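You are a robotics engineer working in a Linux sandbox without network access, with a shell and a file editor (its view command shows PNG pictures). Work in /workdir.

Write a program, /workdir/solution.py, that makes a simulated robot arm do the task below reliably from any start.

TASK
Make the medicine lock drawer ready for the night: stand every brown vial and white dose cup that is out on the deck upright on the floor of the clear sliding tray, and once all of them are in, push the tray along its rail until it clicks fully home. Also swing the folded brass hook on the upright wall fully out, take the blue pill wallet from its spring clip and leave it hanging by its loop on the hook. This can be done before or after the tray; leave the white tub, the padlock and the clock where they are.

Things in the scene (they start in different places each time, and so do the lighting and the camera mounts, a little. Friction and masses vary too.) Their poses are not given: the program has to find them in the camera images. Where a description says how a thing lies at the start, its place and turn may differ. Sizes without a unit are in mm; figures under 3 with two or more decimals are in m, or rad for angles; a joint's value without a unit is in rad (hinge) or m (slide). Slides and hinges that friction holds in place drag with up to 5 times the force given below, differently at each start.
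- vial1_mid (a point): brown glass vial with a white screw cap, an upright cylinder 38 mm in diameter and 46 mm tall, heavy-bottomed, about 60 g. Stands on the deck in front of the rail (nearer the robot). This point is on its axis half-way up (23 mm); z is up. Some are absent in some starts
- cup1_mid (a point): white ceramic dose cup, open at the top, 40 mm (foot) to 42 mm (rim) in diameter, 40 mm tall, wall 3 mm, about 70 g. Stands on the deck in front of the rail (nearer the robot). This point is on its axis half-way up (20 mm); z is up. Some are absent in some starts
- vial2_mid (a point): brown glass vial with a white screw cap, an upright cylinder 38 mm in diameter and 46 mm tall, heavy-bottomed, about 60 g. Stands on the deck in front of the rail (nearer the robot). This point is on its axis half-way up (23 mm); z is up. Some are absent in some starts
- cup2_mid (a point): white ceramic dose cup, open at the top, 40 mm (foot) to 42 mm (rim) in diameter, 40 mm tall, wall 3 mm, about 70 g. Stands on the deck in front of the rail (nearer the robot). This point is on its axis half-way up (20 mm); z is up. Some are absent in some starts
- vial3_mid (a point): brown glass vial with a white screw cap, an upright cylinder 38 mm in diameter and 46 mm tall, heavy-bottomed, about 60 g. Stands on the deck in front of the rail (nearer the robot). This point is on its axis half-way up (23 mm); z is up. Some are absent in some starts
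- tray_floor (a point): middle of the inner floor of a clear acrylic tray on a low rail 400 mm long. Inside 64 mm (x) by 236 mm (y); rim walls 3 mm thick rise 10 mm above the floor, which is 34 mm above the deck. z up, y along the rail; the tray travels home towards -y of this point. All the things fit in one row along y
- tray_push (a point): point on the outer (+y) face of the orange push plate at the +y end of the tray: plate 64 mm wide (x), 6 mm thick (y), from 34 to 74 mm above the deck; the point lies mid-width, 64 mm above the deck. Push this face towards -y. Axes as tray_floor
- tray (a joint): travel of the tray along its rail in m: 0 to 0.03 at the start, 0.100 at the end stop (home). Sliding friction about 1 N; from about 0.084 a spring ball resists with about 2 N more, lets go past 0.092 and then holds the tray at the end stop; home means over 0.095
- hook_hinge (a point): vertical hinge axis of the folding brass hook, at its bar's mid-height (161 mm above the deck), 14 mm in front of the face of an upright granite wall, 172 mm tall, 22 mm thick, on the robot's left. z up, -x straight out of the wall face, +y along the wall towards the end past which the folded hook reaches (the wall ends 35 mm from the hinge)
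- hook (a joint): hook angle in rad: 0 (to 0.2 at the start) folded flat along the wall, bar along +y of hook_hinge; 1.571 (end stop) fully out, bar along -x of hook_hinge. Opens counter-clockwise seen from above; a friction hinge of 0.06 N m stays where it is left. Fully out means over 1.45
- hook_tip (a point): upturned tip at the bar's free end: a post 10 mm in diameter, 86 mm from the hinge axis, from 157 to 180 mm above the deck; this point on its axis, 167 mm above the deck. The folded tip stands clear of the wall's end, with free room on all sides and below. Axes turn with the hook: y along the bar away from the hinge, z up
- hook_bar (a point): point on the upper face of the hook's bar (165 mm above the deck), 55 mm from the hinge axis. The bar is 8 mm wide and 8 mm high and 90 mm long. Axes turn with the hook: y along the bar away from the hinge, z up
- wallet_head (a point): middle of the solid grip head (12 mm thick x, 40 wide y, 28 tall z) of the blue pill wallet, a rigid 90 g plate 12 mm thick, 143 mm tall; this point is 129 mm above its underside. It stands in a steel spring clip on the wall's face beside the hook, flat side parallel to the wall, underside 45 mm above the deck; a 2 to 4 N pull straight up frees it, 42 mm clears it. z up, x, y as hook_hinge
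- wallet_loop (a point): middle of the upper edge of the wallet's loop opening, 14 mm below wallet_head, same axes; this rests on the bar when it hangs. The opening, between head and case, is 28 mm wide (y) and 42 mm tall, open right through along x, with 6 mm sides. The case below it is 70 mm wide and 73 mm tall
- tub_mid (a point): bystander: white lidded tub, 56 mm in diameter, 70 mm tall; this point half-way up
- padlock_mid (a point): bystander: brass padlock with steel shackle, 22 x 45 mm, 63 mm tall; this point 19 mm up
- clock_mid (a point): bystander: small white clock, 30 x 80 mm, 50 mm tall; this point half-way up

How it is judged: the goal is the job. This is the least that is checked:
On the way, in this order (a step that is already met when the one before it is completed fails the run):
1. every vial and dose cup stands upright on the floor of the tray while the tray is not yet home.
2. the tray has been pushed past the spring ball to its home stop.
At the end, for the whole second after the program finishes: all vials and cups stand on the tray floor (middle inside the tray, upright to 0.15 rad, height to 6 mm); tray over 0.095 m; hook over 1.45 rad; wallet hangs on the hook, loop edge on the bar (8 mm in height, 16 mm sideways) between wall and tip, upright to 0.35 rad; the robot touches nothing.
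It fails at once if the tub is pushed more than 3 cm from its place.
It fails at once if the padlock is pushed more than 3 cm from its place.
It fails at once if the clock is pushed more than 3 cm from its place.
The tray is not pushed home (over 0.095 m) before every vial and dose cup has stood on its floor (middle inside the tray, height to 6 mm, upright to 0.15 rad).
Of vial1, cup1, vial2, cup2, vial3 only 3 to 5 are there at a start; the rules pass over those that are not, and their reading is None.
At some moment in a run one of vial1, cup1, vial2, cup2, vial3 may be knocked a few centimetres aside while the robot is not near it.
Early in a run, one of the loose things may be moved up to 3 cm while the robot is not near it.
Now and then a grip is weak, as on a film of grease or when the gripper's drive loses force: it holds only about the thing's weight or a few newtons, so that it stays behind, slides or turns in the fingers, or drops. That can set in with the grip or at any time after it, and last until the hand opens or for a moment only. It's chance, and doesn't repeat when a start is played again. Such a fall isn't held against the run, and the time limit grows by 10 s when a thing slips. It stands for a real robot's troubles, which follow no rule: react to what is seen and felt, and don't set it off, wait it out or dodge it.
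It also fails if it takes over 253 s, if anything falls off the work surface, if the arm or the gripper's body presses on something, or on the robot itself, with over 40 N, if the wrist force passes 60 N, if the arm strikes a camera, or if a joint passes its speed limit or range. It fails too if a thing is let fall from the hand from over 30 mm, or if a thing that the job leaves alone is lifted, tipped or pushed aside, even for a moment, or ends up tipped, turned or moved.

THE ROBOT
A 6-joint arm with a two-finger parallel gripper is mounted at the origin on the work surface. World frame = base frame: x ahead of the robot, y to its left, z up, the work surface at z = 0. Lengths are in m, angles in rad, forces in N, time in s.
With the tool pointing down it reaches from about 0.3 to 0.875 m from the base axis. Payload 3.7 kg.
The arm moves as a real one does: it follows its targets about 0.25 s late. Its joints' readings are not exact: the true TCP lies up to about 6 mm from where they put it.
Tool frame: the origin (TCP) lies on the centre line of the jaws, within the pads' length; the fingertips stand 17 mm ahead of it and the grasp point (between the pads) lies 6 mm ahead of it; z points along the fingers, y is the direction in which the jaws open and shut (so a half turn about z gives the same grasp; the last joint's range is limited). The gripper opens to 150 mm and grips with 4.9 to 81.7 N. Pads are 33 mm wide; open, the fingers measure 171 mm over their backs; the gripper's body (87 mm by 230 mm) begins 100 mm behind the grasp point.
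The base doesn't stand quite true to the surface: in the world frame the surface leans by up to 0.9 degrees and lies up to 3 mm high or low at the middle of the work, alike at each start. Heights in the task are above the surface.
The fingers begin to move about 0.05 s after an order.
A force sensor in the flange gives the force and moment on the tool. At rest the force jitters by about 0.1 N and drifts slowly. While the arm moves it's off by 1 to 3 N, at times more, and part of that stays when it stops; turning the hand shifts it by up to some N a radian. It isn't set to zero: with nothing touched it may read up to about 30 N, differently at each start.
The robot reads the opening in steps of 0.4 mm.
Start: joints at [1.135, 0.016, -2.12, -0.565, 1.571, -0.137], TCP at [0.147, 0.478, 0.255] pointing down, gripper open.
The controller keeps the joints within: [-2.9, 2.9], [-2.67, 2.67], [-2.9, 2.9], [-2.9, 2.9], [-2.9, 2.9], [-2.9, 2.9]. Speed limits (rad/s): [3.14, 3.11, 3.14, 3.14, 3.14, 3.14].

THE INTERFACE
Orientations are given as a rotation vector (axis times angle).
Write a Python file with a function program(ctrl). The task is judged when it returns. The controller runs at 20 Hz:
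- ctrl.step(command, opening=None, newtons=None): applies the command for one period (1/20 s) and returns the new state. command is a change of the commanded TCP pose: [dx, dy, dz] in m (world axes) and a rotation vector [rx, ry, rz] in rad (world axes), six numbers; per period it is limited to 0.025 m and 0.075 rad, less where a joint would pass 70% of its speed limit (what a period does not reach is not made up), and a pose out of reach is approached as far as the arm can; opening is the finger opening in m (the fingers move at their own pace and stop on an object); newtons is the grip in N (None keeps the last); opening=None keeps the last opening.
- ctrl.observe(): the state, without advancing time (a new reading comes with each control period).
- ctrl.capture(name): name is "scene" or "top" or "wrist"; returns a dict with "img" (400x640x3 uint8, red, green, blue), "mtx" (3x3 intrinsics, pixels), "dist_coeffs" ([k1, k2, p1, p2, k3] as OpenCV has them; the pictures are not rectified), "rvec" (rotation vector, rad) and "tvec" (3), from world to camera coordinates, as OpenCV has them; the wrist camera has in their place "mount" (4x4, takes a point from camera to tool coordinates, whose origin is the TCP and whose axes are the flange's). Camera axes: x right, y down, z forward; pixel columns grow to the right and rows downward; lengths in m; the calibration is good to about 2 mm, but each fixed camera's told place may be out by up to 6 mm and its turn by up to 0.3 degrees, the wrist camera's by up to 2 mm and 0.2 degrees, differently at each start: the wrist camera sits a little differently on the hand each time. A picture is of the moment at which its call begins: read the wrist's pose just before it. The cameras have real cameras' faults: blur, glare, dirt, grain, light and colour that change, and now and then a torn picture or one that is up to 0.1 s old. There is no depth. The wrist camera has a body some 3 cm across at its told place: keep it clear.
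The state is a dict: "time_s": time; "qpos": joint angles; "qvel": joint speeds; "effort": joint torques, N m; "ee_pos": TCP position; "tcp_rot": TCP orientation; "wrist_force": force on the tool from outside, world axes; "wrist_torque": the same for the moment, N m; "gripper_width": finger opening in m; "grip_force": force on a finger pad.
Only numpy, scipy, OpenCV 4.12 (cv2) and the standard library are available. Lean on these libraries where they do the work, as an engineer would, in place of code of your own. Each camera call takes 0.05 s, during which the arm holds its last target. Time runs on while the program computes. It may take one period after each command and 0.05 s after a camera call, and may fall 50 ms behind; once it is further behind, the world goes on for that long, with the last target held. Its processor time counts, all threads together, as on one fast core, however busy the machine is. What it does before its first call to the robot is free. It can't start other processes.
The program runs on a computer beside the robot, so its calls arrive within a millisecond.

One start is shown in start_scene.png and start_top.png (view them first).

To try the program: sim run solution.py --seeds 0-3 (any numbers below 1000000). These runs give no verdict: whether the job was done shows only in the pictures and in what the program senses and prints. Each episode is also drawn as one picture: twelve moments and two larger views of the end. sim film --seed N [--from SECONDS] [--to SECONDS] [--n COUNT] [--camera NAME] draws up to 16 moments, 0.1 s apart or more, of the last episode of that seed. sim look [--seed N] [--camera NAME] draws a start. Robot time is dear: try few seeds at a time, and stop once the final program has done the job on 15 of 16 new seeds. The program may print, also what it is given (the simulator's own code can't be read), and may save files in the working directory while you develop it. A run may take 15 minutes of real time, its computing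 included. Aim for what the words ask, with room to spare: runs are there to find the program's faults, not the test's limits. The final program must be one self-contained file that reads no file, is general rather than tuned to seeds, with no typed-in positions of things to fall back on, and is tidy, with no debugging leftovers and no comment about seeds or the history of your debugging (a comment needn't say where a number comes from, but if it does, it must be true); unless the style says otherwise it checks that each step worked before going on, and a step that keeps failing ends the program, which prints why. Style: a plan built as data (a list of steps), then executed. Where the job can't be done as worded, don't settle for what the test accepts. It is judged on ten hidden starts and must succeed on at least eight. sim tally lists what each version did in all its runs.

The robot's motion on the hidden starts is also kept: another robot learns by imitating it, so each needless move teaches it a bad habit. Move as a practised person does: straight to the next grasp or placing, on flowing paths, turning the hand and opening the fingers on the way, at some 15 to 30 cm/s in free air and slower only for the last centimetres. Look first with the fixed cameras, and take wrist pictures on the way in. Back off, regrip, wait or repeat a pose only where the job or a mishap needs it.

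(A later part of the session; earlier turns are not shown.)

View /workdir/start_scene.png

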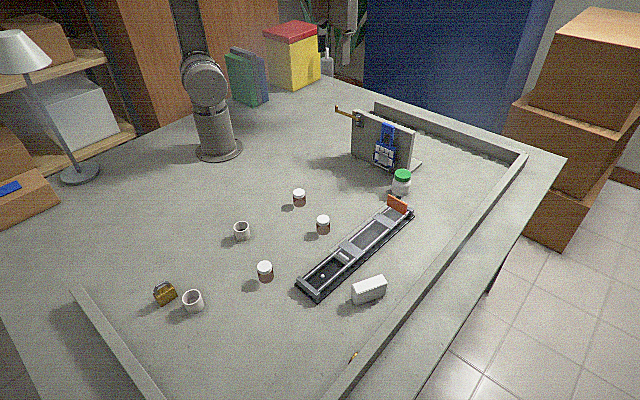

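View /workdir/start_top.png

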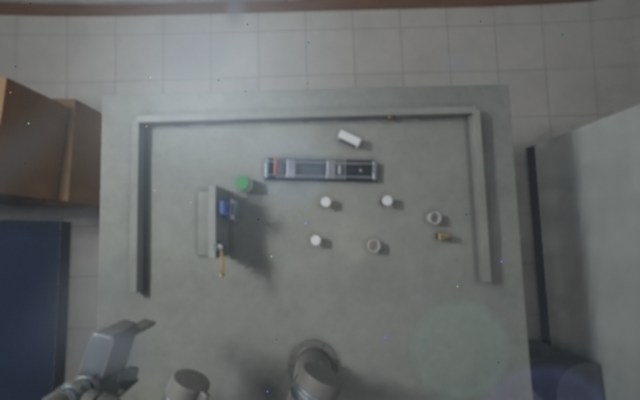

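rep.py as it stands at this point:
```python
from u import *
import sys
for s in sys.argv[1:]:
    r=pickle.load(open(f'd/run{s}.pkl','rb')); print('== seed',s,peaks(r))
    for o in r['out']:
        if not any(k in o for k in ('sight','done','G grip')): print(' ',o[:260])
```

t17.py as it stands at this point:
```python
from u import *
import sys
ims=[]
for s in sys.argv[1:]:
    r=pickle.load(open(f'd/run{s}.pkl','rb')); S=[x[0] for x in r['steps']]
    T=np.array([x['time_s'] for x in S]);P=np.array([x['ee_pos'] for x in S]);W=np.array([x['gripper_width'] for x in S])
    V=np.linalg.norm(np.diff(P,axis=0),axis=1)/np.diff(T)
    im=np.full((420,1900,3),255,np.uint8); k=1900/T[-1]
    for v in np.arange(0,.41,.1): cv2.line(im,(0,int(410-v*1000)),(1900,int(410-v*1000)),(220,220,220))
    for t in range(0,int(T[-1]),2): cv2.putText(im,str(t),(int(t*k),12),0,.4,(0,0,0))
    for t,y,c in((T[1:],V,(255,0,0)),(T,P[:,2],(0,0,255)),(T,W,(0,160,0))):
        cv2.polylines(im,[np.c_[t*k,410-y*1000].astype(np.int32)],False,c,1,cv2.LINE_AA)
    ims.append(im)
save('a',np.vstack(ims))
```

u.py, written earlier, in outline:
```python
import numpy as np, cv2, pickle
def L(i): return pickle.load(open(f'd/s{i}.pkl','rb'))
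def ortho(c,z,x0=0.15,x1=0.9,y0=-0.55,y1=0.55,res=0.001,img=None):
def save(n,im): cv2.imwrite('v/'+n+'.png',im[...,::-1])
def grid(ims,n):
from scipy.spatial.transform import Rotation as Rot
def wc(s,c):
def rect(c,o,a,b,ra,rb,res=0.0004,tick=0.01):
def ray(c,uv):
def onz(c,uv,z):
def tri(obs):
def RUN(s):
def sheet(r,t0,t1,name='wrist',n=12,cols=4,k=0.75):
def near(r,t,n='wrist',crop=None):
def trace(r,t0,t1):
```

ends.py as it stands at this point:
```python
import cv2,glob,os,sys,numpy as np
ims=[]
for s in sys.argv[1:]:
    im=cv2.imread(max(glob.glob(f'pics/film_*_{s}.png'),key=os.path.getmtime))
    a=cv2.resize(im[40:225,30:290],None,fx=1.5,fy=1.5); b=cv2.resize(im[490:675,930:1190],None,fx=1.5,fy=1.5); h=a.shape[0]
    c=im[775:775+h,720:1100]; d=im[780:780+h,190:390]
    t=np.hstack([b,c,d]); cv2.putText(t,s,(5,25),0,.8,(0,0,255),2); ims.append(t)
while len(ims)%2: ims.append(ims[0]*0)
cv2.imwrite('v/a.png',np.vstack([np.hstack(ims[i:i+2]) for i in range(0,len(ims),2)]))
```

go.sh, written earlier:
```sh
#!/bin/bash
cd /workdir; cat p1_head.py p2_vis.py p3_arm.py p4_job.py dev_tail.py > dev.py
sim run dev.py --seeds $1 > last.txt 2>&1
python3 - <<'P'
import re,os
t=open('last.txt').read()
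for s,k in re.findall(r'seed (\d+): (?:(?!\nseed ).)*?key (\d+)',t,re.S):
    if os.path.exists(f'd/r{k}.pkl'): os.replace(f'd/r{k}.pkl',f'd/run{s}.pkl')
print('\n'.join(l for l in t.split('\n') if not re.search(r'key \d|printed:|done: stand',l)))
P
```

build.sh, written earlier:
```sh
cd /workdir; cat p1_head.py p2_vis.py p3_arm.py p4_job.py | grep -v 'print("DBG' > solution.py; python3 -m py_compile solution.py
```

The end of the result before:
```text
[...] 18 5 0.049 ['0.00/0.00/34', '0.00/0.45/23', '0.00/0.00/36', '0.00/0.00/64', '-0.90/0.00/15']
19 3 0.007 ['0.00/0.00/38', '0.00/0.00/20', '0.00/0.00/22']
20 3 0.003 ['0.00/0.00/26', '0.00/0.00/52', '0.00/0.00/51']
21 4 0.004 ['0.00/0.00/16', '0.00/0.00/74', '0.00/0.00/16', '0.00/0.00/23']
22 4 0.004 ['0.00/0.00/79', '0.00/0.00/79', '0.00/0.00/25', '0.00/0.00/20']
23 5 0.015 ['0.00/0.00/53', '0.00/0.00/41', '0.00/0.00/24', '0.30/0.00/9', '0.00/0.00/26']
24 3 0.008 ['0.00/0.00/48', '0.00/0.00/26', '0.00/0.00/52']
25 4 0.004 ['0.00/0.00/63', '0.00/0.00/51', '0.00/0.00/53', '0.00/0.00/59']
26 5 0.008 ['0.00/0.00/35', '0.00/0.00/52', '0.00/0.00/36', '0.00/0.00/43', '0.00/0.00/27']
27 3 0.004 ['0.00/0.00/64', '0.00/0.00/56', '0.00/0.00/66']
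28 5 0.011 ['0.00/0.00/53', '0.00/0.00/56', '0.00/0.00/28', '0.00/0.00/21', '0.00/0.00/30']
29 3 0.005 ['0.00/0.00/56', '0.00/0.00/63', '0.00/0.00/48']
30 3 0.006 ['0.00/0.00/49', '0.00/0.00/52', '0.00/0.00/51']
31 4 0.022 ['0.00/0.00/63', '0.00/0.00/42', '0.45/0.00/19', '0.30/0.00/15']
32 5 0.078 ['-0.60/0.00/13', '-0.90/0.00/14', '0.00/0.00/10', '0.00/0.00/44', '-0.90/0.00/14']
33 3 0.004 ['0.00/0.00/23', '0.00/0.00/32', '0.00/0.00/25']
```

```bash
cd /workdir; ./go.sh 102,18 | grep -v drawn; python3 rep.py 102 18 | cut -c1-130; python3 t17.py 102 18; sim film --seed 102 --from 1.5 --to 9.5 --n 12 | tail -1
```

```text
seed 102: ran (42.06 s, 0.56 s of it while the program computed)
  peaks (forces smoothed over 0.04 s; joint_speed as a share of its limit): {'wrist_N': 21.55, 'joint_speed': 0.45}
     19.0 s  failed to stand a vial in the tray: the vial slipped from the fingers
    a vial in the tray has moved by 14 mm
    The tray is loaded and home, and the wallet hangs on the hook.
seed 18: ran (49.44 s, 0.89 s of it while the program computed)
  peaks (forces smoothed over 0.04 s; joint_speed as a share of its limit): {'wrist_N': 19.68, 'joint_speed': 0.4}
    a cup has moved by 24 mm
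    a vial in the tray has moved by 19 mm
    The tray is loaded and home, and the wallet hangs on the hook.
2 run

== seed 102 [(8.68, 12), (28.07, 21), (32.77, 14)]
  DBG survey [ 0.5313 -0.1452  0.034   0.0607] 0.08650000000000002 [0.4758 0.1773 0.161  1.6438] [('vial', array([ 0.438, -0.222, 
  DBG put 8.625 [ 0.0005 -0.0964  0.0388] -0.0005259325940388665
  DBG row 13.125 cup 0 -3 0.80
  DBG put 15.025 [ 0.0004 -0.      0.03  ] -0.004024803053905984
   19.0 s  failed to stand a vial in the tray: the vial slipped from the fingers
  DBG row 22.975 cup 1 -2 0.81 cup -1 -5 0.78
  DBG put 24.425 [0.0006 0.0929 0.0337] -0.0001452055551188075
  DBG row 25.375 cup 1 -3 0.76 cup -0 -3 0.77 vial 2 -6 0.44
  DBG push True 0.0037242626796726436 27.925
  DBG swing [0.0008 0.0005 0.0005] 32.675
  DBG hook 33.175 1.5664 0.96341552734375
  DBG wallet 35.775 0.012059 [-0.0077 -0.1206  0.0283] [-0.9281 -0.7976  1.3946]
  DBG hang 0.00015917476903104522 39.725
  DBG row 40.475 cup 1 -1 0.77 cup -0 -3 0.80 vial 13 3 0.89
  a vial in the tray has moved by 14 mm
  The tray is loaded and home, and the wallet hangs on the hook.
== seed 18 [(35.12, 18), (40.02, 17)]
  DBG survey [ 0.6244 -0.1009  0.034   0.079 ] 0.0752430575019329 [0.5247 0.1725 0.161  1.5296] [('vial', array([0.462, 0.026, 0. 
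  DBG put 8.2083 [ 0.0006 -0.0937  0.0368] -0.00042438325471809424
  DBG row 11.8583 vial -2 1 0.48
  DBG put 13.4583 [ 0.0003 -0.0457  0.0338] -0.00015033296717358036
  a cup has moved by 24 mm
  DBG row 17.9583 vial 2 -4 0.77 vial -11 -16 0.52
  a vial in the tray has moved by 19 mm
  DBG put 19.4583 [0.0001 0.0006 0.0337] -0.00023212024182996116
  DBG row 24.4583 vial 0 -4 0.81 vial -0 0 0.51 cup 1 -2 0.63
  DBG put 25.9083 [0.0002 0.0472 0.0338] -0.00013496985040294118
  DBG row 29.9083 vial 2 -3 0.84 vial -1 -1 0.73 cup 3 -2 0.75 cup -1 -1 0.64
  DBG put 31.3583 [0.0005 0.0928 0.0336] -0.00022605790522982339
  DBG row 32.3083 vial 1 -3 0.82 vial -1 -1 0.66 cup 2 -2 0.68 cup 1 -1 0.63 vial 2 -4 0.44
  DBG push True 0.0014169607871697132 34.975
  DBG swing [0.001  0.0004 0.0006] 39.925
  DBG hook 40.425 1.5664000000000005 0.9388445854187012
  DBG wallet 43.025 0.012059 [-0.0091 -0.1212  0.0283] [-1.3244 -1.0493  1.7754]
  DBG hang 0.00014810638352960592 46.975
  DBG row 47.725 vial 1 1 0.79 vial -1 3 0.70 cup 2 2 0.76 cup 1 1 0.78 vial 2 -2 0.84
  The tray is loaded and home, and the wallet hangs on the hook.
picture: /workdir/pics/part_2_102.png
```

```bash
cd /workdir; python3 - <<'E'
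from u import *
r=RUN(102); trace(r,26.2,28.4); print(); trace(r,14.3,15.2);print(); trace(r,8.1,8.9)
E
```

View /workdir/pics/part_2_102.png

```text
26.23 [520.2  -0.5  74.3] [ 0.1 -1.4  0. ] [0. 0. 0.] 0.4 0.0
26.27 [520.4  -0.6  73.5] [ 0.1 -1.8  0. ] [ 0.1 -0.2  0.3] 0.4 0.0
26.32 [520.7  -0.8  73.1] [ 0.1 -2.   0. ] [-0.2 -0.   0.7] 0.4 0.0
26.38 [520.9  -1.6  73. ] [ 0.1 -2.2  0. ] [0.6 0.7 0.4] 0.4 0.0
26.43 [521.1  -2.8  72.9] [ 0.2 -2.6  0. ] [0.5 0.4 0.8] 0.4 0.0
26.48 [521.1  -4.3  72.7] [ 0.2 -3.   0. ] [0.5 0.2 0.7] 0.4 0.0
26.52 [521.1  -6.2  72.6] [ 0.2 -3.4  0. ] [0.2 0.4 0.2] 0.4 0.0
26.57 [521.   -8.3  72.4] [ 0.2 -3.8  0.1] [ 0.1 -0.1  0.5] 0.4 0.0
26.62 [520.9 -10.8  72.2] [ 0.2 -4.   0.1] [0.1 0.4 0.4] 0.4 0.0
26.68 [521.1 -13.4  72.1] [ 0.2 -4.   0.1] [-1.   2.4  1.3] 0.4 0.8
26.73 [521.4 -16.5  72.2] [ 0.2 -4.   0.1] [-0.9  2.2  0.3] 0.4 0.6
26.77 [521.8 -20.   72.3] [ 0.2 -4.   0.1] [-0.6  1.3  0.2] 0.4 0.6
26.82 [522.1 -23.7  72.3] [ 0.2 -4.   0.1] [-1.   1.2  0.5] 0.4 0.6
26.88 [522.4 -27.5  72.3] [ 0.2 -4.   0.1] [-0.9  2.2  0.3] 0.4 0.6
26.93 [522.7 -31.4  72.4] [ 0.2 -4.   0.1] [-0.4  1.5  0.1] 0.4 0.6
26.98 [522.9 -35.4  72.4] [ 0.2 -4.   0.1] [-1.5  1.7  0.4] 0.4 0.6
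27.02 [523.2 -39.3  72.5] [ 0.2 -4.   0.1] [-1.3  1.5 -0.2] 0.4 0.6
27.07 [523.4 -43.3  72.5] [ 0.2 -4.   0.1] [-1.5  1.5  0.1] 0.4 0.6
27.12 [523.7 -47.2  72.6] [ 0.2 -4.   0.1] [-1.2  1.3 -0. ] 0.4 0.6
27.18 [523.9 -51.2  72.6] [ 0.2 -4.   0.1] [-1.6  1.6  0.5] 0.4 0.6
27.23 [524.2 -55.2  72.7] [ 0.2 -4.   0.1] [-1.2  1.8  0.3] 0.4 0.6
27.27 [524.4 -59.2  72.7] [ 0.2 -4.   0.1] [-0.8  1.3 -0.1] 0.4 0.6
27.32 [524.6 -63.1  72.7] [ 0.2 -4.   0.1] [-0.7  1.8  0.1] 0.4 0.6
27.38 [524.9 -67.1  72.8] [ 0.2 -3.9  0.1] [-1.1  1.7  0.2] 0.4 0.6
27.43 [525.1 -71.1  72.8] [ 0.2 -3.4  0. ] [-1.6  1.2  0.2] 0.4 0.6
27.48 [525.4 -75.1  72.9] [ 0.2 -2.7  0. ] [-0.8  1.5 -0. ] 0.4 0.6
27.52 [525.6 -78.8  72.9] [ 0.1 -2.   0. ] [-2.2  3.4  1.7] 0.4 3.2
27.57 [525.8 -81.9  72.9] [ 0.1 -1.5  0. ] [-2.5  5.3  3.5] 0.4 2.5
27.62 [525.9 -85.3  73. ] [ 0.1 -1.   0. ] [-1.9  3.   0.9] 0.4 1.3
27.68 [526.1 -88.6  73.1] [ 0.  -0.6  0. ] [-0.4  1.2 -0.4] 0.4 0.4
27.73 [526.5 -91.4  73.3] [ 0.  -0.6  0. ] [-0.1  0.1 -0.1] 0.4 0.0
27.77 [526.8 -93.5  73.5] [ 0.  -0.6  0. ] [-0.2  0.2 -0.1] 0.4 0.0
27.82 [526.8 -94.9  73.5] [ 0.  -0.6  0. ] [-0.9  1.2  1.2] 0.4 1.8
27.88 [526.9 -95.   73.4] [ 0.  -0.6  0. ] [-2.8  7.7  6.1] 0.4 3.7
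27.93 [527.  -95.   73.3] [ 0.  -0.6  0. ] [-5.3 11.2 10.2] 0.4 5.6
27.98 [527.  -95.1  73.3] [0.2 3.2 0.4] [-7.1 14.  12.6] 0.4 6.9
28.02 [527.  -95.1  73.3] [0.  5.2 0.3] [-7.6 15.1 13.3] 0.4 7.7
28.07 [527.  -95.1  73.3] [-0.2  3.4 -0. ] [-7.8 15.2 14.1] 0.4 7.6
28.12 [527.  -95.   73.2] [-0.1  1.6  0.2] [-3.7  8.7  8. ] 0.4 4.4
28.18 [526.9 -94.8  73.2] [-0.   0.1  1.6] [0.4 1.  0.7] 0.4 0.4
28.23 [527.  -93.9  73.3] [0.  0.1 4. ] [-0.4 -0.4 -0.1] 0.4 0.0
28.27 [527.1 -92.3  73.5] [-0.1  0.2  6.6] [-0.1  0.  -0.7] 0.4 0.0
28.32 [526.7 -90.6  74.3] [-0.4  1.2  8.6] [ 0.2 -0.2 -1. ] 0.4 0.0
28.38 [526.1 -89.2  76. ] [-1.1  2.7  9.6] [ 0.4 -0.1 -1.2] 0.4 0.0

14.32 [ 529.3 -152.8   72.5] [-0.  -0.  -0.6] [0. 0. 0.] 40.5 14.0
14.38 [ 529.6 -152.7   70.8] [-0.  -0.  -0.6] [-0.3 -0.2  0.5] 40.5 14.0
14.43 [ 529.8 -152.7   69.6] [-0.  -0.  -0.6] [-0.4 -0.2  0.6] 40.5 14.0
14.47 [ 530.  -152.7   68.7] [-0.  -0.  -0.6] [-0.4 -0.4  0.8] 40.5 14.0
14.53 [ 530.2 -152.7   68. ] [-0.  -0.  -0.5] [-0.  -0.1  0.8] 40.5 14.0
14.57 [ 530.4 -152.7   67.4] [-0.  -0.  -0.2] [-0.4  0.1  2.4] 40.5 14.0
14.62 [ 530.5 -152.7   66.7] [-0. -0. -0.] [-0.5 -0.2  2.7] 40.5 14.0
14.68 [ 530.5 -152.7   66.1] [0. 0. 0.] [-0.3  0.   2. ] 40.5 14.0
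14.72 [ 530.5 -152.7   65.6] [0. 0. 0.] [0.  0.  2.4] 40.5 14.0
14.78 [ 530.5 -152.6   65.2] [0. 0. 0.] [ 0.2 -0.4  2.8] 40.5 14.0
14.82 [ 530.5 -152.6   64.9] [0. 0. 0.] [ 0.2 -0.3  2.6] 40.5 14.0
14.88 [ 530.4 -152.6   64.6] [0. 0. 0.] [0.3 0.1 2.5] 40.5 14.0
14.93 [ 530.4 -152.5   64.5] [0. 0. 0.] [-0.1 -0.4  2.2] 40.5 14.0
14.97 [ 530.3 -152.5   64.4] [0. 0. 0.] [ 0.1 -0.4  2.2] 40.5 14.0
15.03 [ 530.3 -152.5   64.3] [0. 0. 0.] [ 0.1 -0.1  2.6] 40.1 14.0
15.07 [ 530.3 -152.5   64.2] [0. 0. 0.] [-0.1 -0.4  2.4] 40.1 14.0
15.12 [ 530.2 -152.5   64.1] [0. 0. 0.] [-0.3 -0.2  1.8] 44.0 0.0
15.18 [ 530.  -152.4   64. ] [0. 0. 0.] [-0.5 -0.4  1.7] 51.3 0.0

8.12 [ 536.  -250.4   99.6] [-0.  -0.1 -6.3] [0. 0. 0.] 41.6 14.0
8.18 [ 535.8 -250.2   94.5] [-0.  -0.  -1.6] [-0.5  0.5  0.1] 41.6 14.0
8.22 [ 535.7 -250.2   90. ] [-0. -0. -1.] [ 0.2  0.6 -0.2] 41.6 14.0
8.28 [ 535.7 -250.3   86. ] [-0.  -0.  -0.7] [0.1 0.2 0.3] 41.6 14.0
8.32 [ 535.6 -250.3   82.7] [-0.  -0.  -0.6] [0.1 0.3 0.2] 41.6 14.0
8.38 [ 535.6 -250.3   80.1] [-0.  -0.  -0.6] [0.6 0.3 0.1] 41.6 14.0
8.43 [ 535.7 -250.4   78.3] [-0.  -0.  -0.6] [0.  0.6 0.1] 41.6 14.0
8.47 [ 535.8 -250.6   77. ] [-0.  -0.  -0.6] [ 0.   0.1 -0.2] 41.6 14.0
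8.53 [ 536.  -250.7   76. ] [-0.  -0.  -0.6] [-0.5  0.1  0.2] 41.6 14.0
8.57 [ 536.1 -250.8   75.2] [-0.  -0.  -0.6] [-0.4 -0.   0.1] 41.6 14.0
8.62 [ 536.2 -250.9   74.5] [-0.  -0.  -0.5] [-2.4  0.8  7.8] 41.6 14.0
8.68 [ 536.6 -251.    74.4] [0.2 0.2 2.1] [-3.2  1.5 12.8] 41.6 14.0
8.72 [ 536.7 -251.3   73.9] [0.2 0.2 2.1] [-0.4  0.3  1.8] 45.5 0.0
8.78 [ 536.3 -251.1   73.2] [0. 0. 0.] [-0.2  0.3  0.8] 52.5 0.0
8.82 [ 536.2 -251.    73. ] [ 0.  -0.1  0.1] [-0.6  0.7  0.8] 60.3 0.0
8.88 [ 536.2 -250.9   72.9] [ 0.1 -0.8  0.9] [-0.1  0.8  1.1] 64.2 0.0
```

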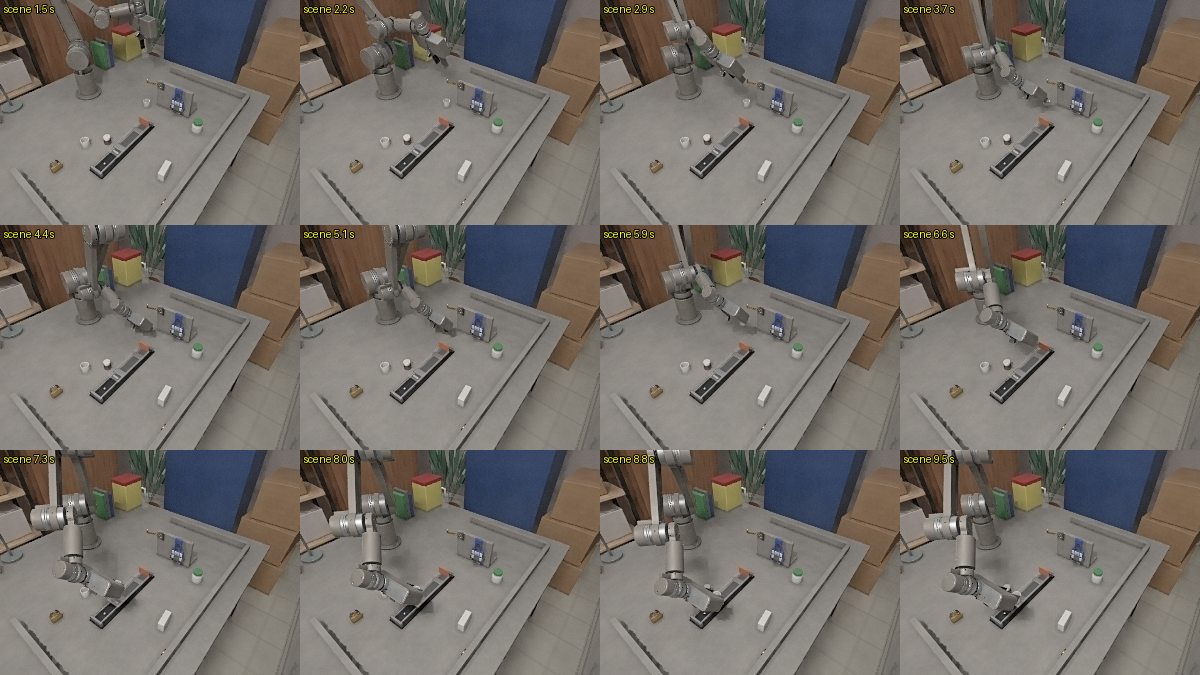

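```bash
cd /workdir; bash build.sh; awk 'length>120' solution.py; sim run solution.py --seeds 200-207 > fin2.txt 2>&1; grep -v "done: \|drawn\|printed" fin2.txt; python3 ends.py $(seq 200 207)
```

View /workdir/v/a.png

```text
seed 200: ran (38.75 s, 0.85 s of it while the program computed)
  peaks (forces smoothed over 0.04 s; joint_speed as a share of its limit): {'wrist_N': 19.31, 'joint_speed': 0.44}
    a cup has moved by 31 mm
    The tray is loaded and home, and the wallet hangs on the hook.
seed 201: ran (44.88 s, 0.92 s of it while the program computed)
  peaks (forces smoothed over 0.04 s; joint_speed as a share of its limit): {'wrist_N': 17.46, 'joint_speed': 0.43}
    a vial in the tray has moved by 13 mm
    The tray is loaded and home, and the wallet hangs on the hook.
seed 202: ran (43.85 s, 0.8 s of it while the program computed)
  peaks (forces smoothed over 0.04 s; joint_speed as a share of its limit): {'wrist_N': 18.68, 'joint_speed': 0.41}
    a vial in the tray has moved by 9 mm
    The tray is loaded and home, and the wallet hangs on the hook.
seed 203: ran (37.91 s, 1.06 s of it while the program computed)
  peaks (forces smoothed over 0.04 s; joint_speed as a share of its limit): {'wrist_N': 20.0, 'joint_speed': 0.48}
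    a vial in the tray has moved by 19 mm
    The tray is loaded and home, and the wallet hangs on the hook.
seed 204: ran (50.02 s, 0.72 s of it while the program computed)
  peaks (forces smoothed over 0.04 s; joint_speed as a share of its limit): {'wrist_N': 13.37, 'joint_speed': 0.4}
    a vial in the tray has moved by 12 mm
    The tray is loaded and home, and the wallet hangs on the hook.
seed 205: ran (38.08 s, 0.63 s of it while the program computed)
  peaks (forces smoothed over 0.04 s; joint_speed as a share of its limit): {'wrist_N': 18.9, 'joint_speed': 0.4}
    a cup in the tray has moved by 13 mm
    The tray is loaded and home, and the wallet hangs on the hook.
seed 206: ran (46.28 s, 0.88 s of it while the program computed)
  peaks (forces smoothed over 0.04 s; joint_speed as a share of its limit): {'wrist_N': 18.06, 'joint_speed': 0.44}
    The tray is loaded and home, and the wallet hangs on the hook.
seed 207: ran (50.45 s, 0.75 s of it while the program computed)
  peaks (forces smoothed over 0.04 s; joint_speed as a share of its limit): {'wrist_N': 17.09, 'joint_speed': 0.4}
     38.6 s  failed to hang the wallet on the hook: the wallet slipped from the fingers
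    a cup in the tray has moved by 18 mm
    The tray is loaded and home, and the wallet hangs on the hook.
8 run
```

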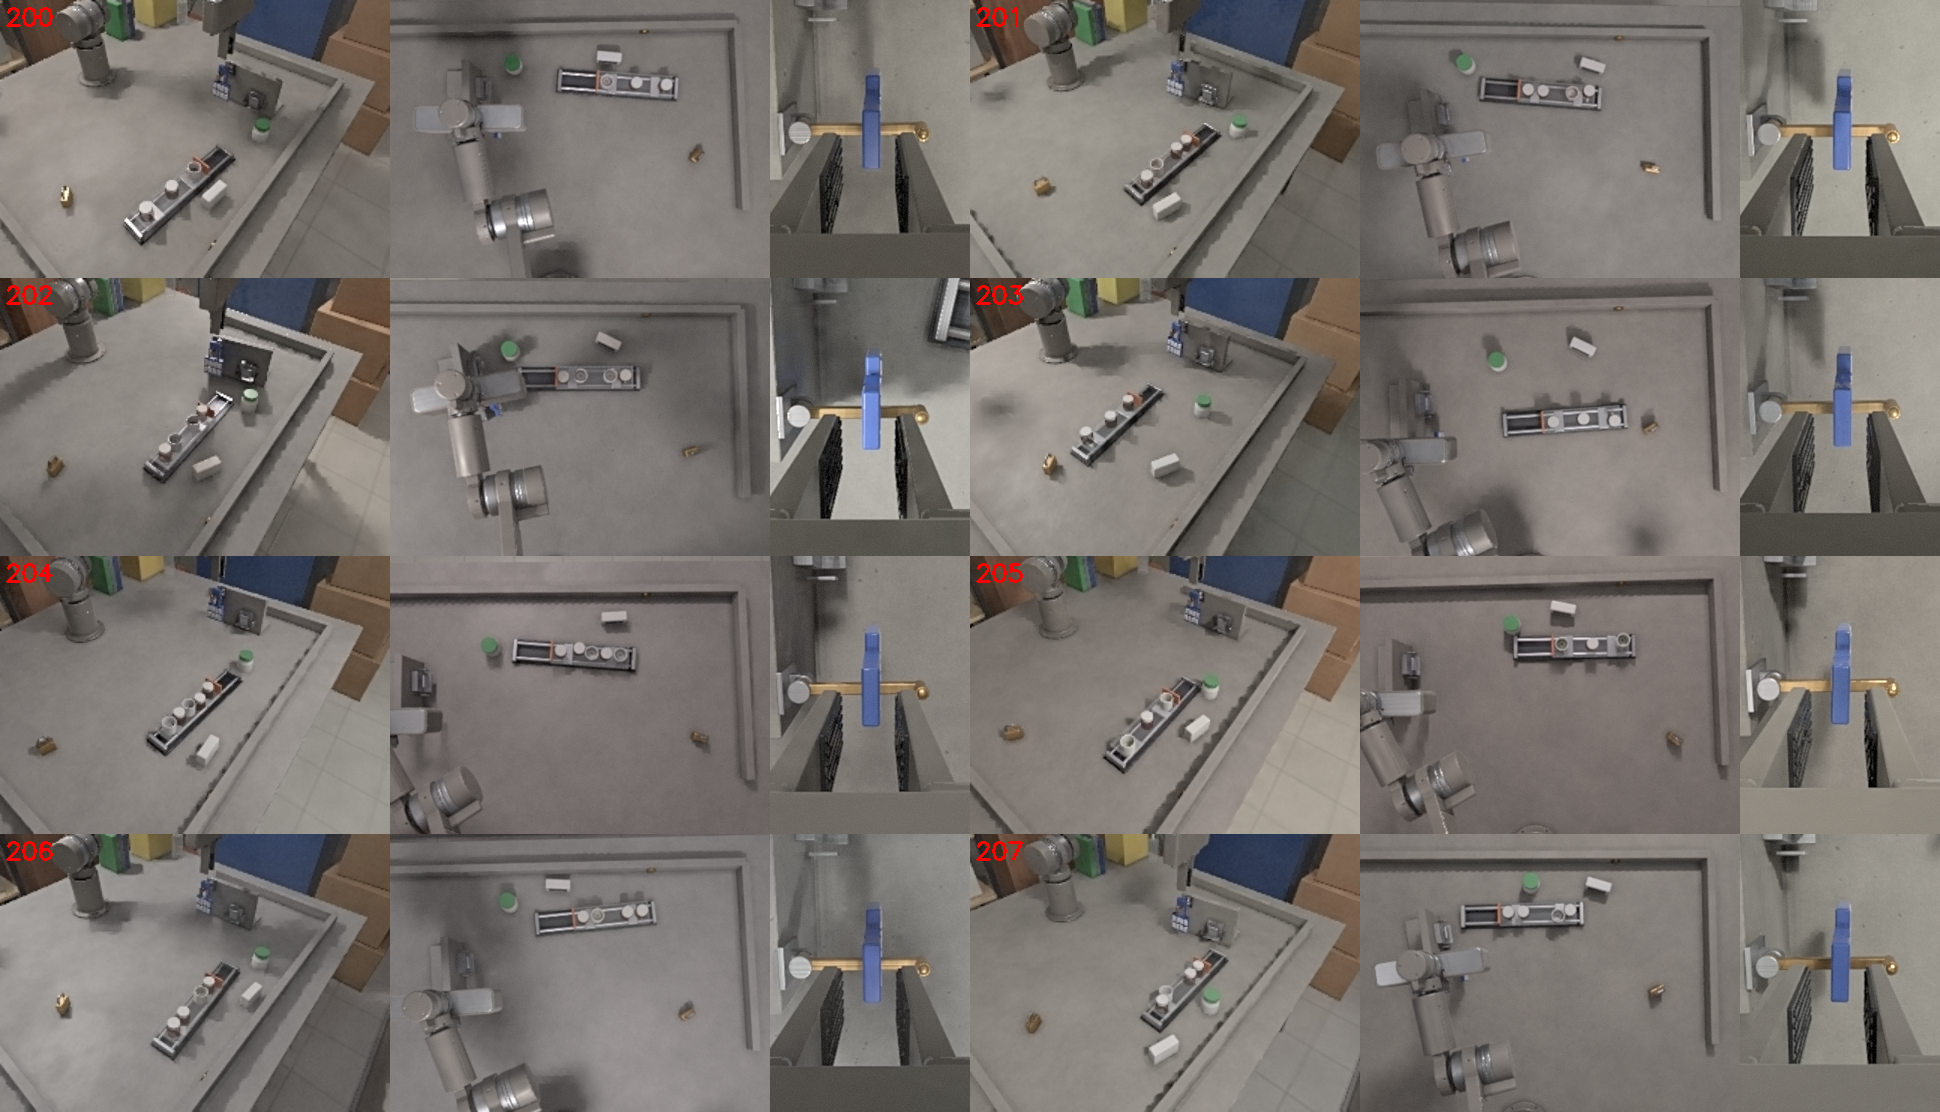

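```bash
cd /workdir; cat inject_lay.py; sed 's/KINDS/set()/' inject_lay.py > inj.py; ./go.sh 11 inj.py | grep -v drawn; python3 rep.py 11 | cut -c1-140 | head -40
```

```bash
cd /workdir; sed -n '/^class World/,/^    def aim_at/p' solution.py
```

```text

_put=Job.put; _laid=KINDS
def _lay(self,thing,foot):
    arm,world=self.arm,self.world
    if thing.kind in _laid: return _put(self,thing,foot)
    _laid.add(thing.kind)
    rng=np.random.default_rng(int(abs(arm.force[0])*1e4))
    for _ in range(3000):
        spot=outer(world.tray.pose,rng.uniform(-0.25,-0.08),rng.uniform(-0.2,0.15),0.034-TRAY_FLOOR); yaw=rng.uniform(-1.6,2.0); p=rng.choice([-1.15,1.15])
        lean=yaw+(np.pi if p>0 else 0)
        if apart(spot,BASE)>0.42 and np.cos(lean-np.arctan2(spot[1],spot[0]))>-0.1 and self.hand_gap(thing,spot,yaw,p)>0.015 and world.gap(spot[None]*(1,1,0),thing)>0.045: break
    print('LAY',thing.kind,spot,'top heading',lean)
    arm.glide(at_height(arm.goal,0.14)); arm.glide(at_height(spot,0.14),yaw,p); arm.run(0.1)
    arm.glide(spot,speed=0.08); arm.arrive(0.002,arm.feel(-UP,4)); arm.release(OPEN)
    arm.glide(at_height(spot,CARRY_HEIGHT),speed=0.15); arm.glide(at_height(spot,CARRY_HEIGHT),np.pi/2,0); arm.run(); arm.grip(14); self.mind_grip(thing)
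Job.put=_lay
Job.swing_hook=Job.hang_wallet=Job.close_tray=lambda s:None
_stow=Job.stow
Job.stow=lambda s,t: _stow(s,t) if t.kind not in _laid or t.handled else s.world.things.remove(t)
seed 11: stopped at 76.34 s: the arm or the gripper's body pressed on something with over 40 N (76.34 s, 2.1 s of it while the program computed)
  peaks (forces smoothed over 0.04 s; joint_speed as a share of its limit): {'wrist_N': 10.34, 'joint_speed': 0.65}
    LAY vial [ 0.4446 -0.1033  0.034 ] top heading 1.3420575028308872
     12.6 s  failed to stand a vial in the tray: the vial slipped from the fingers
    a vial has moved by 26 mm
     14.6 s  failed to stand a vial in the tray: the vial does not stand where it did
    LAY cup [0.4282 0.0025 0.034 ] top heading -0.7448957601184074
     51.0 s  failed to stand a cup in the tray: the cup slipped from the fingers
     53.1 s  failed to stand a cup in the tray: the cup does not stand where it did
    a vial has moved by 51 mm
1 run

== seed 11 [(31.84, 13)]
  DBG survey [0.67   0.0209 0.034  0.0321] 0.09406505589089065 [0.3815 0.3574 0.161  1.5264] [('vial', array([0.55 , 0.074, 0.   ]), 0.95), 
  LAY vial [ 0.4446 -0.1033  0.034 ] top heading 1.3420575028308872
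   12.6 s  failed to stand a vial in the tray: the vial slipped from the fingers
  a vial has moved by 26 mm
   14.6 s  failed to stand a vial in the tray: the vial does not stand where it did
  DBG news 0.6212165 [ 0.442 -0.102  0.025]
  DBG inspect [ 0.4455 -0.1015  0.      1.369 ] 0.5373903327405071
  DBG put 31.7917 [-0.2389 -0.1201 -0.0059] -0.0009893015026677214
  DBG put 38.5917 [ 0.0006 -0.092   0.0333] -0.0002786840879908242
  LAY cup [0.4282 0.0025 0.034 ] top heading -0.7448957601184074
   51.0 s  failed to stand a cup in the tray: the cup slipped from the fingers
   53.1 s  failed to stand a cup in the tray: the cup does not stand where it did
  a vial has moved by 51 mm
  DBG news 0.58031857 [ 0.432 -0.006  0.025]
  DBG inspect [0.4345 0.002  0.     5.4978] 0.6461301426155858
  DBG mouths [0.5634621473459097, 0.1878380041856032]
  DBG put 73.3 [-0.2401 -0.0002 -0.0034] 0.0011873217208750036
```

```text
class World:
    """The map of the deck, and the looking that keeps it up to date."""

    def __init__(self, ctrl, arm):
        self.ctrl, self.arm = ctrl, arm
        self.looked_at = -1.0
        self.things = []
        self.dismissed = []     # places where something only looked like a vial or cup
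        self.hook_angle = 0.0

    @property
    def hook_reach(self):
        """How much further from the wall the hook reaches than when it is folded."""
        return 0.075 * max(np.sin(self.hook_angle), 0)

    @property
    def wall_parts(self):
        """Boxes in the hinge's frame, with heights above the deck: the wall, the clip, and the hook with its load."""
        return [((0.014, -0.185, 0), (0.08, 0.035, 0.172)),
                ((-0.025, -0.165, 0), (0.014, -0.075, WALLET_TOP)),
                ((-0.025 - self.hook_reach, -0.04, 0.04 if self.hook_angle else 0.143), (0.02, 0.095, WALLET_TOP))]

    def near_wall(self, point):
        """How far a point is inside the strip along the wall where the hand has to keep high."""
        return inner(self.hinge.pose, point[:3])[0] + 0.075 + self.hook_reach

    @property
    def rail(self):
        """The pose of the middle of the rail."""
        tray = self.tray.pose if self.tray_start is None else self.tray_start
        return np.r_[outer(tray, y=TRAY_TRAVEL / 2 - self.tray_travel), tray[3]]

    def off_rail(self, points):
        """How far points are outside the rail's footprint."""
        return (abs(inner(self.rail, points)[..., :2]) - (0.037, 0.2)).max(axis=-1)

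    def survey(self):
        """Map the deck with the fixed cameras."""
        self.arm.calibrate_camera()
        scene, top = (fixed_view([self.ctrl.capture(name) for _ in range(3)]) for name in ("scene", "top"))
        tray, self.tray_by_scene, self.tray_travel, tray_score = find_tray(scene, top)
        hinge, wall_score = find_wall(scene, top)
        if min(tray_score, wall_score) < 0.45:
            raise Mishap("the tray or the wall is not to be seen")
        self.tray, self.hinge = Track(tray), Track(hinge)
        self.tray_start = None
        self.first_views = scene, top
        self.tub, _ = find_colour(self.first_views, GREEN, DECK + 0.068 * UP, 0.015)
        for view in self.first_views:
            self.hide_wall(view)
            self.hide_tops(view)
        off_plate = np.linalg.norm(DECK - outer(tray, y=PLATE_FACE), axis=2) > 0.1
        self.padlock, _ = find_colour(self.first_views, YELLOW, DECK + 0.022 * UP, 0.01, off_plate)
        found = [f for f in find_standing(DECK, scene, top) if self.on_open_deck(f[1])]
        self.things = [Thing(kind, Track(foot)) for kind, foot, score in found if score > FOUND[kind]][:5]
        for view, thing in itertools.product(self.first_views, self.things):
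            view.hide(thing.place + box_corners((-0.05, 0.05), (-0.05, 0.05), (0, 0.05)))
        if not self.things:
            raise Mishap("no vial or cup is to be seen")

    def fixed(self, name, count=1):
        """A fixed camera's view without the robot, the wall and what hangs on it."""
        view = fixed_view([self.ctrl.capture(name) for _ in range(count)])
        self.arm.hide_in(view)
        self.hide_wall(view)
        return view

    def hide_wall(self, view):
        for low, high in self.wall_parts:
            corners = box_corners(*zip(low, high))
            view.hide(np.array([at_height(outer(self.hinge.pose, x, y), max(z, 0.045)) for x, y, z in corners]))

    def hide_tops(self, view):
        """Mask the round tops that are higher than those of things on the deck, and might pass for them."""
        view.hide_disc(self.tub, 0.034)
        for thing in self.having("stowed"):
            view.hide_disc(thing.place + HEIGHT[thing.kind] * UP, 0.024)

    def glance(self):
        """A wrist view, or None if the last one is very recent."""
        if self.arm.time - self.looked_at < 0.14:
            return None
        view = self.arm.look()
        self.looked_at = self.arm.time
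        return view

    def sight(self, view, model, track, span, turn=0.0, least=0.6, unless=None):
        """Look for a model near its track, and add what is found. None if the view does not show the spot."""
        if view.shows(model, track.pose) < 7:
            return None
        pose, score = view.fit(model, track.pose, (span, span, 0, turn))
        if score < least or unless and unless(pose[:3]):
            return False
        sight_line, velocity = pose[:3] - view.eye, self.arm.velocity
        drift = 0.1 * (velocity - sight_line * velocity[2] / sight_line[2])[:2]
        track.add(pose, 0.001 + 0.01 * apart(pose, self.arm.tcp), drift)
        return True

    def sight_thing(self, view, thing, span=0.02):
        def false(foot):
            return coloured_on_top(view, foot) or not (thing.in_tray or self.on_open_deck(foot))

        seen = self.sight(view, TOPS[thing.kind], thing.track, span, least=SEEN[thing.kind], unless=false)
        if seen:
            thing.seen_at = self.arm.time
        return seen

    def on_open_deck(self, point):
        """Whether a vial or cup can stand there: in front of the rail or beyond its ends, and on nothing else."""
        from_wall, along_wall, _ = inner(self.hinge.pose, point)
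        return ((from_wall < -0.01 or along_wall > 0.05) and apart(point, BASE) > 0.28
                and inner(self.rail, point)[0] < 0.07 and self.off_rail(point) > 0.012
                and apart(point, self.tub) > 0.054 and apart(point, self.padlock) > 0.03
                and all(apart(point, spot) > 0.015 for spot in self.dismissed))

    def having(self, *states):
        return [thing for thing in self.things if thing.state in states]

    def tray_floor(self):
        return area(self.tray.pose, (-0.04, 0.04), (-0.125, 0.125)) + TRAY_FLOOR * UP

    def along_tray(self, thing):
        return inner(self.tray.pose, thing.place)[1]

    def review(self, view, grid):
        """Follow waiting things that have moved. Returns (kind, foot) of what stands on the grid besides."""
        if grid[0, 0, 2] == 0:
            self.hide_tops(view)
            found = [f for f in find_standing(grid, view) if self.on_open_deck(f[1])]
        else:
            found = [f for f in find_standing(grid, view) if abs(inner(self.tray.pose, f[1])[0]) < 0.022]
        known = self.having("waiting", "stowed")
        unseen = [t for t in self.having("waiting") if all(apart(t.place, foot) > 0.018 for _, foot, _ in found)]
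        strays = []
        for kind, foot, score in found:
            if score < FOUND[kind] or any(apart(t.place, foot) <= 0.018 for t in known):
                continue
            thing = min((t for t in unseen if t.kind == kind), key=lambda t: apart(t.place, foot), default=None)
            if thing and apart(thing.place, foot) < 0.13:
                print(f"a {thing.kind} has moved by {apart(thing.place, foot) / MM:.0f} mm")
                thing.track.reset(foot)
                unseen.remove(thing)
            else:
                strays.append((kind, foot))
        return strays

    def review_tray(self, scene):
        """Follow things that have been knocked along the tray. Returns those that no longer seem to stand."""
        row = sorted(self.having("stowed"), key=self.along_tray)
        if not row:
            return []
        bias = (self.tray_by_scene - self.tray_start)[:3] * (1, 1, 0)
        fits = fit_row(scene, [t.kind for t in row], self.tray_floor() + bias, [t.place + bias for t in row])
        doubtful = []
        for thing, (foot, score) in zip(row, fits):
            pose = np.r_[thing.place + bias, 0]
            if score < 0.3 and self.arm.time - thing.seen_at > 6 and scene.shows(TOPS[thing.kind], pose) > 12:
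                # A top in the shade is no brighter than its surroundings, but it still has an outline.
                _, outline = scene.fit(TOPS[thing.kind], pose, (0.008, 0.008, 0, 0))
                if outline < {"vial": 0.62, "cup": 0.18}[thing.kind]:
                    doubtful.append(thing)
            elif (shift := apart(foot - bias, thing.place)) > 0.007 and score > (0.45 if shift < 0.025 else 0.58):
                print(f"a {thing.kind} in the tray has moved by {shift / MM:.0f} mm")
                thing.track.reset(foot - bias)
        return doubtful

    def search(self, thing):
        """Find a lost thing with the fixed cameras. What the wrist camera did not find standing must be lying."""
        views = self.fixed("scene", 3), self.fixed("top", 3)
        for grid in (self.tray_floor(), DECK):
            for kind, foot in self.review(views[0], grid):
                if kind == thing.kind and apart(foot, thing.place) > 0.04:
                    thing.track.reset(foot)
                    thing.state = "waiting"
                    return True
        self.hide_tops(views[1])
        grid = DECK + 0.025 * UP
        news = sum(news_map(now, first, grid) for now, first in zip(views, self.first_views)) / 2
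        news = cv2.GaussianBlur(news, (0, 0), 4) * (self.off_rail(grid) > 0.012)
        for other in self.having("waiting", "stowed"):
            news[np.linalg.norm((grid - other.place)[..., :2], axis=2) < 0.045] = 0
        if news.max() > 0.3:
            thing.track.reset(at_height(grid.reshape(-1, 3)[news.argmax()], 0))
        elif not thing.in_tray:
            return False
        thing.state = "lying"
        return True

    def gap(self, points, ignore):
        """The least distance from the points to anything on the deck but `ignore`."""
        posts = [(self.padlock, 0.034, 0.063), (self.tub, 0.034, 0.070)]
        posts += [(outer(self.tray.pose, x, 0.121), 0.012, 0.074) for x in (-0.022, 0, 0.022)]
        posts += [(t.place, DIAMETER[t.kind] / 2, t.place[2] + HEIGHT[t.kind])
                  for t in self.things if t is not ignore and t.state != "lost"]
        gaps = [np.maximum(np.linalg.norm((points - centre)[:, :2], axis=1) - radius, points[:, 2] - top)
                for centre, radius, top in posts]
        gaps.append(np.maximum(self.off_rail(points), points[:, 2] - TRAY_FLOOR - 0.01))
        by_wall = inner(self.hinge.pose, points) + HINGE_HEIGHT * UP
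        gaps += [np.maximum(low - by_wall, by_wall - high).max(axis=1) for low, high in self.wall_parts]
        return np.min(gaps)

    def room_for(self, thing):
        """The free spot along the tray that is nearest to the thing's slot, or None."""
        radius = DIAMETER[thing.kind] / 2
        ys = np.arange(-0.1, 0.1, 0.0005)
        gaps = np.min([0.118 - abs(ys) - radius] + [abs(ys - self.along_tray(t)) - radius - DIAMETER[t.kind] / 2
                                                    for t in self.having("stowed") if t is not thing], axis=0)
        cost = abs(ys - thing.slot * SLOT_PITCH) + 3 * np.maximum(0.004 - gaps, 0) + (gaps < 0.0025)
        return ys[cost.argmin()] if cost.min() < 1 else None


# ---------------------------------------------------------------- the steps

@dataclass
class Step:
    """An action, which may return further steps to be taken next."""
    name: str
    action: callable
    arguments: tuple = ()
    failures: int = 0


class Job:
    def __init__(self, ctrl):
        self.arm = Arm(ctrl)
        self.world = World(ctrl, self.arm)
        self.loop = None        # the edge of the wallet's loop in the tool frame, while it is held

    def plan(self):
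        """Survey the deck and list the steps: hemmed-in things last, the rest so that the way is shortest."""
        world = self.world
        world.survey()
        slots = SLOTS[len(world.things)]
        places = [outer(world.tray.pose, y=slot * SLOT_PITCH) for slot in slots]
        cramped = [thing for thing in world.things if self.clearance(thing, *self.best_grasp(thing)) < 0.005]

        def cost(order):
            way = [self.arm.tcp] + [p for thing, place in zip(order, places) for p in (thing.place, place)]
            return -sum(map(order.index, cramped)), sum(map(apart, way, way[1:]))

        order = min(itertools.permutations(world.things), key=cost)
        for thing, slot in zip(order, slots):
            thing.slot = slot
        return [*map(self.stow_step, order),
                Step("push the tray home", self.close_tray),
                Step("swing the hook out", self.swing_hook),
                Step("hang the wallet on the hook", self.hang_wallet),
                Step("check the tray once more", self.check_load)]

    def stow_step(self, thing):
        return Step(f"stand a {thing.kind} in the tray", self.stow, (thing,))

    # ------------------------------------------------ moving about

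    def travel(self, point, yaw, pitch=0.0, overlap=RAMP):
        """Queue the way to a point, keeping above the wall and the hook while near them."""
        arm = self.arm
        self.back_out()
        start, end = arm.goal, np.r_[point, yaw, pitch]
        depths = [self.world.near_wall(p) for p in (start, end)]
        if max(depths) > 0:
            for depth, share in zip(depths, (0, 1)):
                via = start + (share if depth > 0 else depths[0] / (depths[0] - depths[1])) * (end - start)
                if via[2] < WALL_HEIGHT - MM:
                    arm.glide(at_height(via, WALL_HEIGHT), *via[3:], overlap=overlap)
                    overlap = 0.1 if depth > 0 else RAMP
        arm.glide(point, yaw, pitch, overlap=overlap)

    def back_out(self):
        """A hand that leans in under the hook has to leave sideways."""
        arm, world = self.arm, self.world
        if arm.goal[4] > 0.1 and (depth := world.near_wall(arm.goal)) > 0:
            arm.glide(arm.goal[:3] - (depth + MM) * turned(world.hinge.pose[3])[:, 0], overlap=0.25)

    def withdraw(self):
        """After a mishap: stop, and rise clear."""
        arm = self.arm
        arm.halt()
        height = WALL_HEIGHT if arm.tcp[2] > CARRY_HEIGHT + 0.02 else TRAVEL_HEIGHT
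        arm.glide(at_height(arm.goal, max(arm.goal[2], height)), speed=0.15)
        arm.settle()

    def hand_gap(self, thing, tcp, yaw, pitch=0.0):
        return self.world.gap((tcp + hand_turn(yaw, pitch).apply(hand_points(OPEN))).reshape(-1, 3), thing)

    # ------------------------------------------------ vials and cups

    def stow(self, thing):
        """Stand a thing in the tray, wherever and however it is now."""
        world = self.world
        if thing.state == "lost":
            self.travel(ASIDE, np.pi / 2)
            self.arm.arrive(0.01)
            if not world.search(thing):
                if thing.handled:
                    raise Mishap(f"the {thing.kind} is nowhere to be seen")
                world.things.remove(thing)
                world.dismissed.append(thing.place)
                print(f"what looked like a {thing.kind} is none")
                return
        for _ in range(3):
            if thing.state == "lying":
                self.inspect(thing)
            if thing.state == "lying":
                self.turn_over(thing)
        if thing.state == "lying":
            raise Mishap(f"the {thing.kind} still lies on its side")
        if not thing.in_tray and world.room_for(thing) is None:
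            raise Mishap("the tray has no gap left", self.closing_up_steps())
        self.approach(thing)
        if thing.in_tray:
            thing.state = "stowed"
        else:
            self.put(thing, self.pick(thing))

    def closing_up_steps(self):
        """Steps that move the things in the tray up to its far end."""
        world = self.world
        row = sorted(world.having("stowed"), key=world.along_tray)
        for slot, thing in enumerate(row + world.having("waiting", "lost", "lying"), -2):
            thing.slot = slot
        return [Step(f"move a {thing.kind} along the tray", self.reseat, (thing,))
                for thing in row if world.along_tray(thing) > thing.slot * SLOT_PITCH + 0.004]

    def reseat(self, thing):
        if thing.state != "stowed":
            return [self.stow_step(thing)]
        thing.state = "waiting"
        self.approach(thing)
        self.put(thing, self.pick(thing))

    @staticmethod
    def station(thing, yaw, pitch, z=None):
        """The TCP's place at height z on its way in to a standing thing; without z, the place where it grips."""
        middle = thing.place[2] + GRIP_HEIGHT
        z = middle + 0.008 * pitch if z is None else z
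        return at_height(thing.place - turned(yaw)[:, 0] * (z - middle) * np.tan(pitch), z)

    def clearance(self, thing, yaw, pitch):
        """The least room that the hand has while it grips a standing thing and lifts it."""
        tcp = self.station(thing, yaw, pitch)
        return self.hand_gap(thing, np.linspace(tcp, at_height(tcp, CARRY_HEIGHT), 3)[:, None], yaw, pitch)

    def best_grasp(self, thing):
        """The yaw and pitch nearest to those needed at the tray that leave the hand room.

        The hand leans only where it must, as beside the wall, and never far towards the base."""
        square = self.world.tray.pose[3] + np.pi / 2
        bearing = np.arctan2(thing.place[1], thing.place[0])
        grasps = [(abs(turn) + 4 * pitch, square + turn, pitch)
                  for turn in np.arange(-16, 7) * 0.15 for pitch in (0.0, 0.45, 0.7)
                  if within_wrist_range(thing.place, square + turn) and pitch * np.cos(square + turn - bearing) < 0.35]
        best = (np.inf,)
        for effort, yaw, pitch in sorted(grasps):
            if effort < best[0]:
                best = min(best, (effort + 300 * max(0.014 - self.clearance(thing, yaw, pitch), 0), yaw, pitch))
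        return best[1:]

    def aim_at(self, thing):
```

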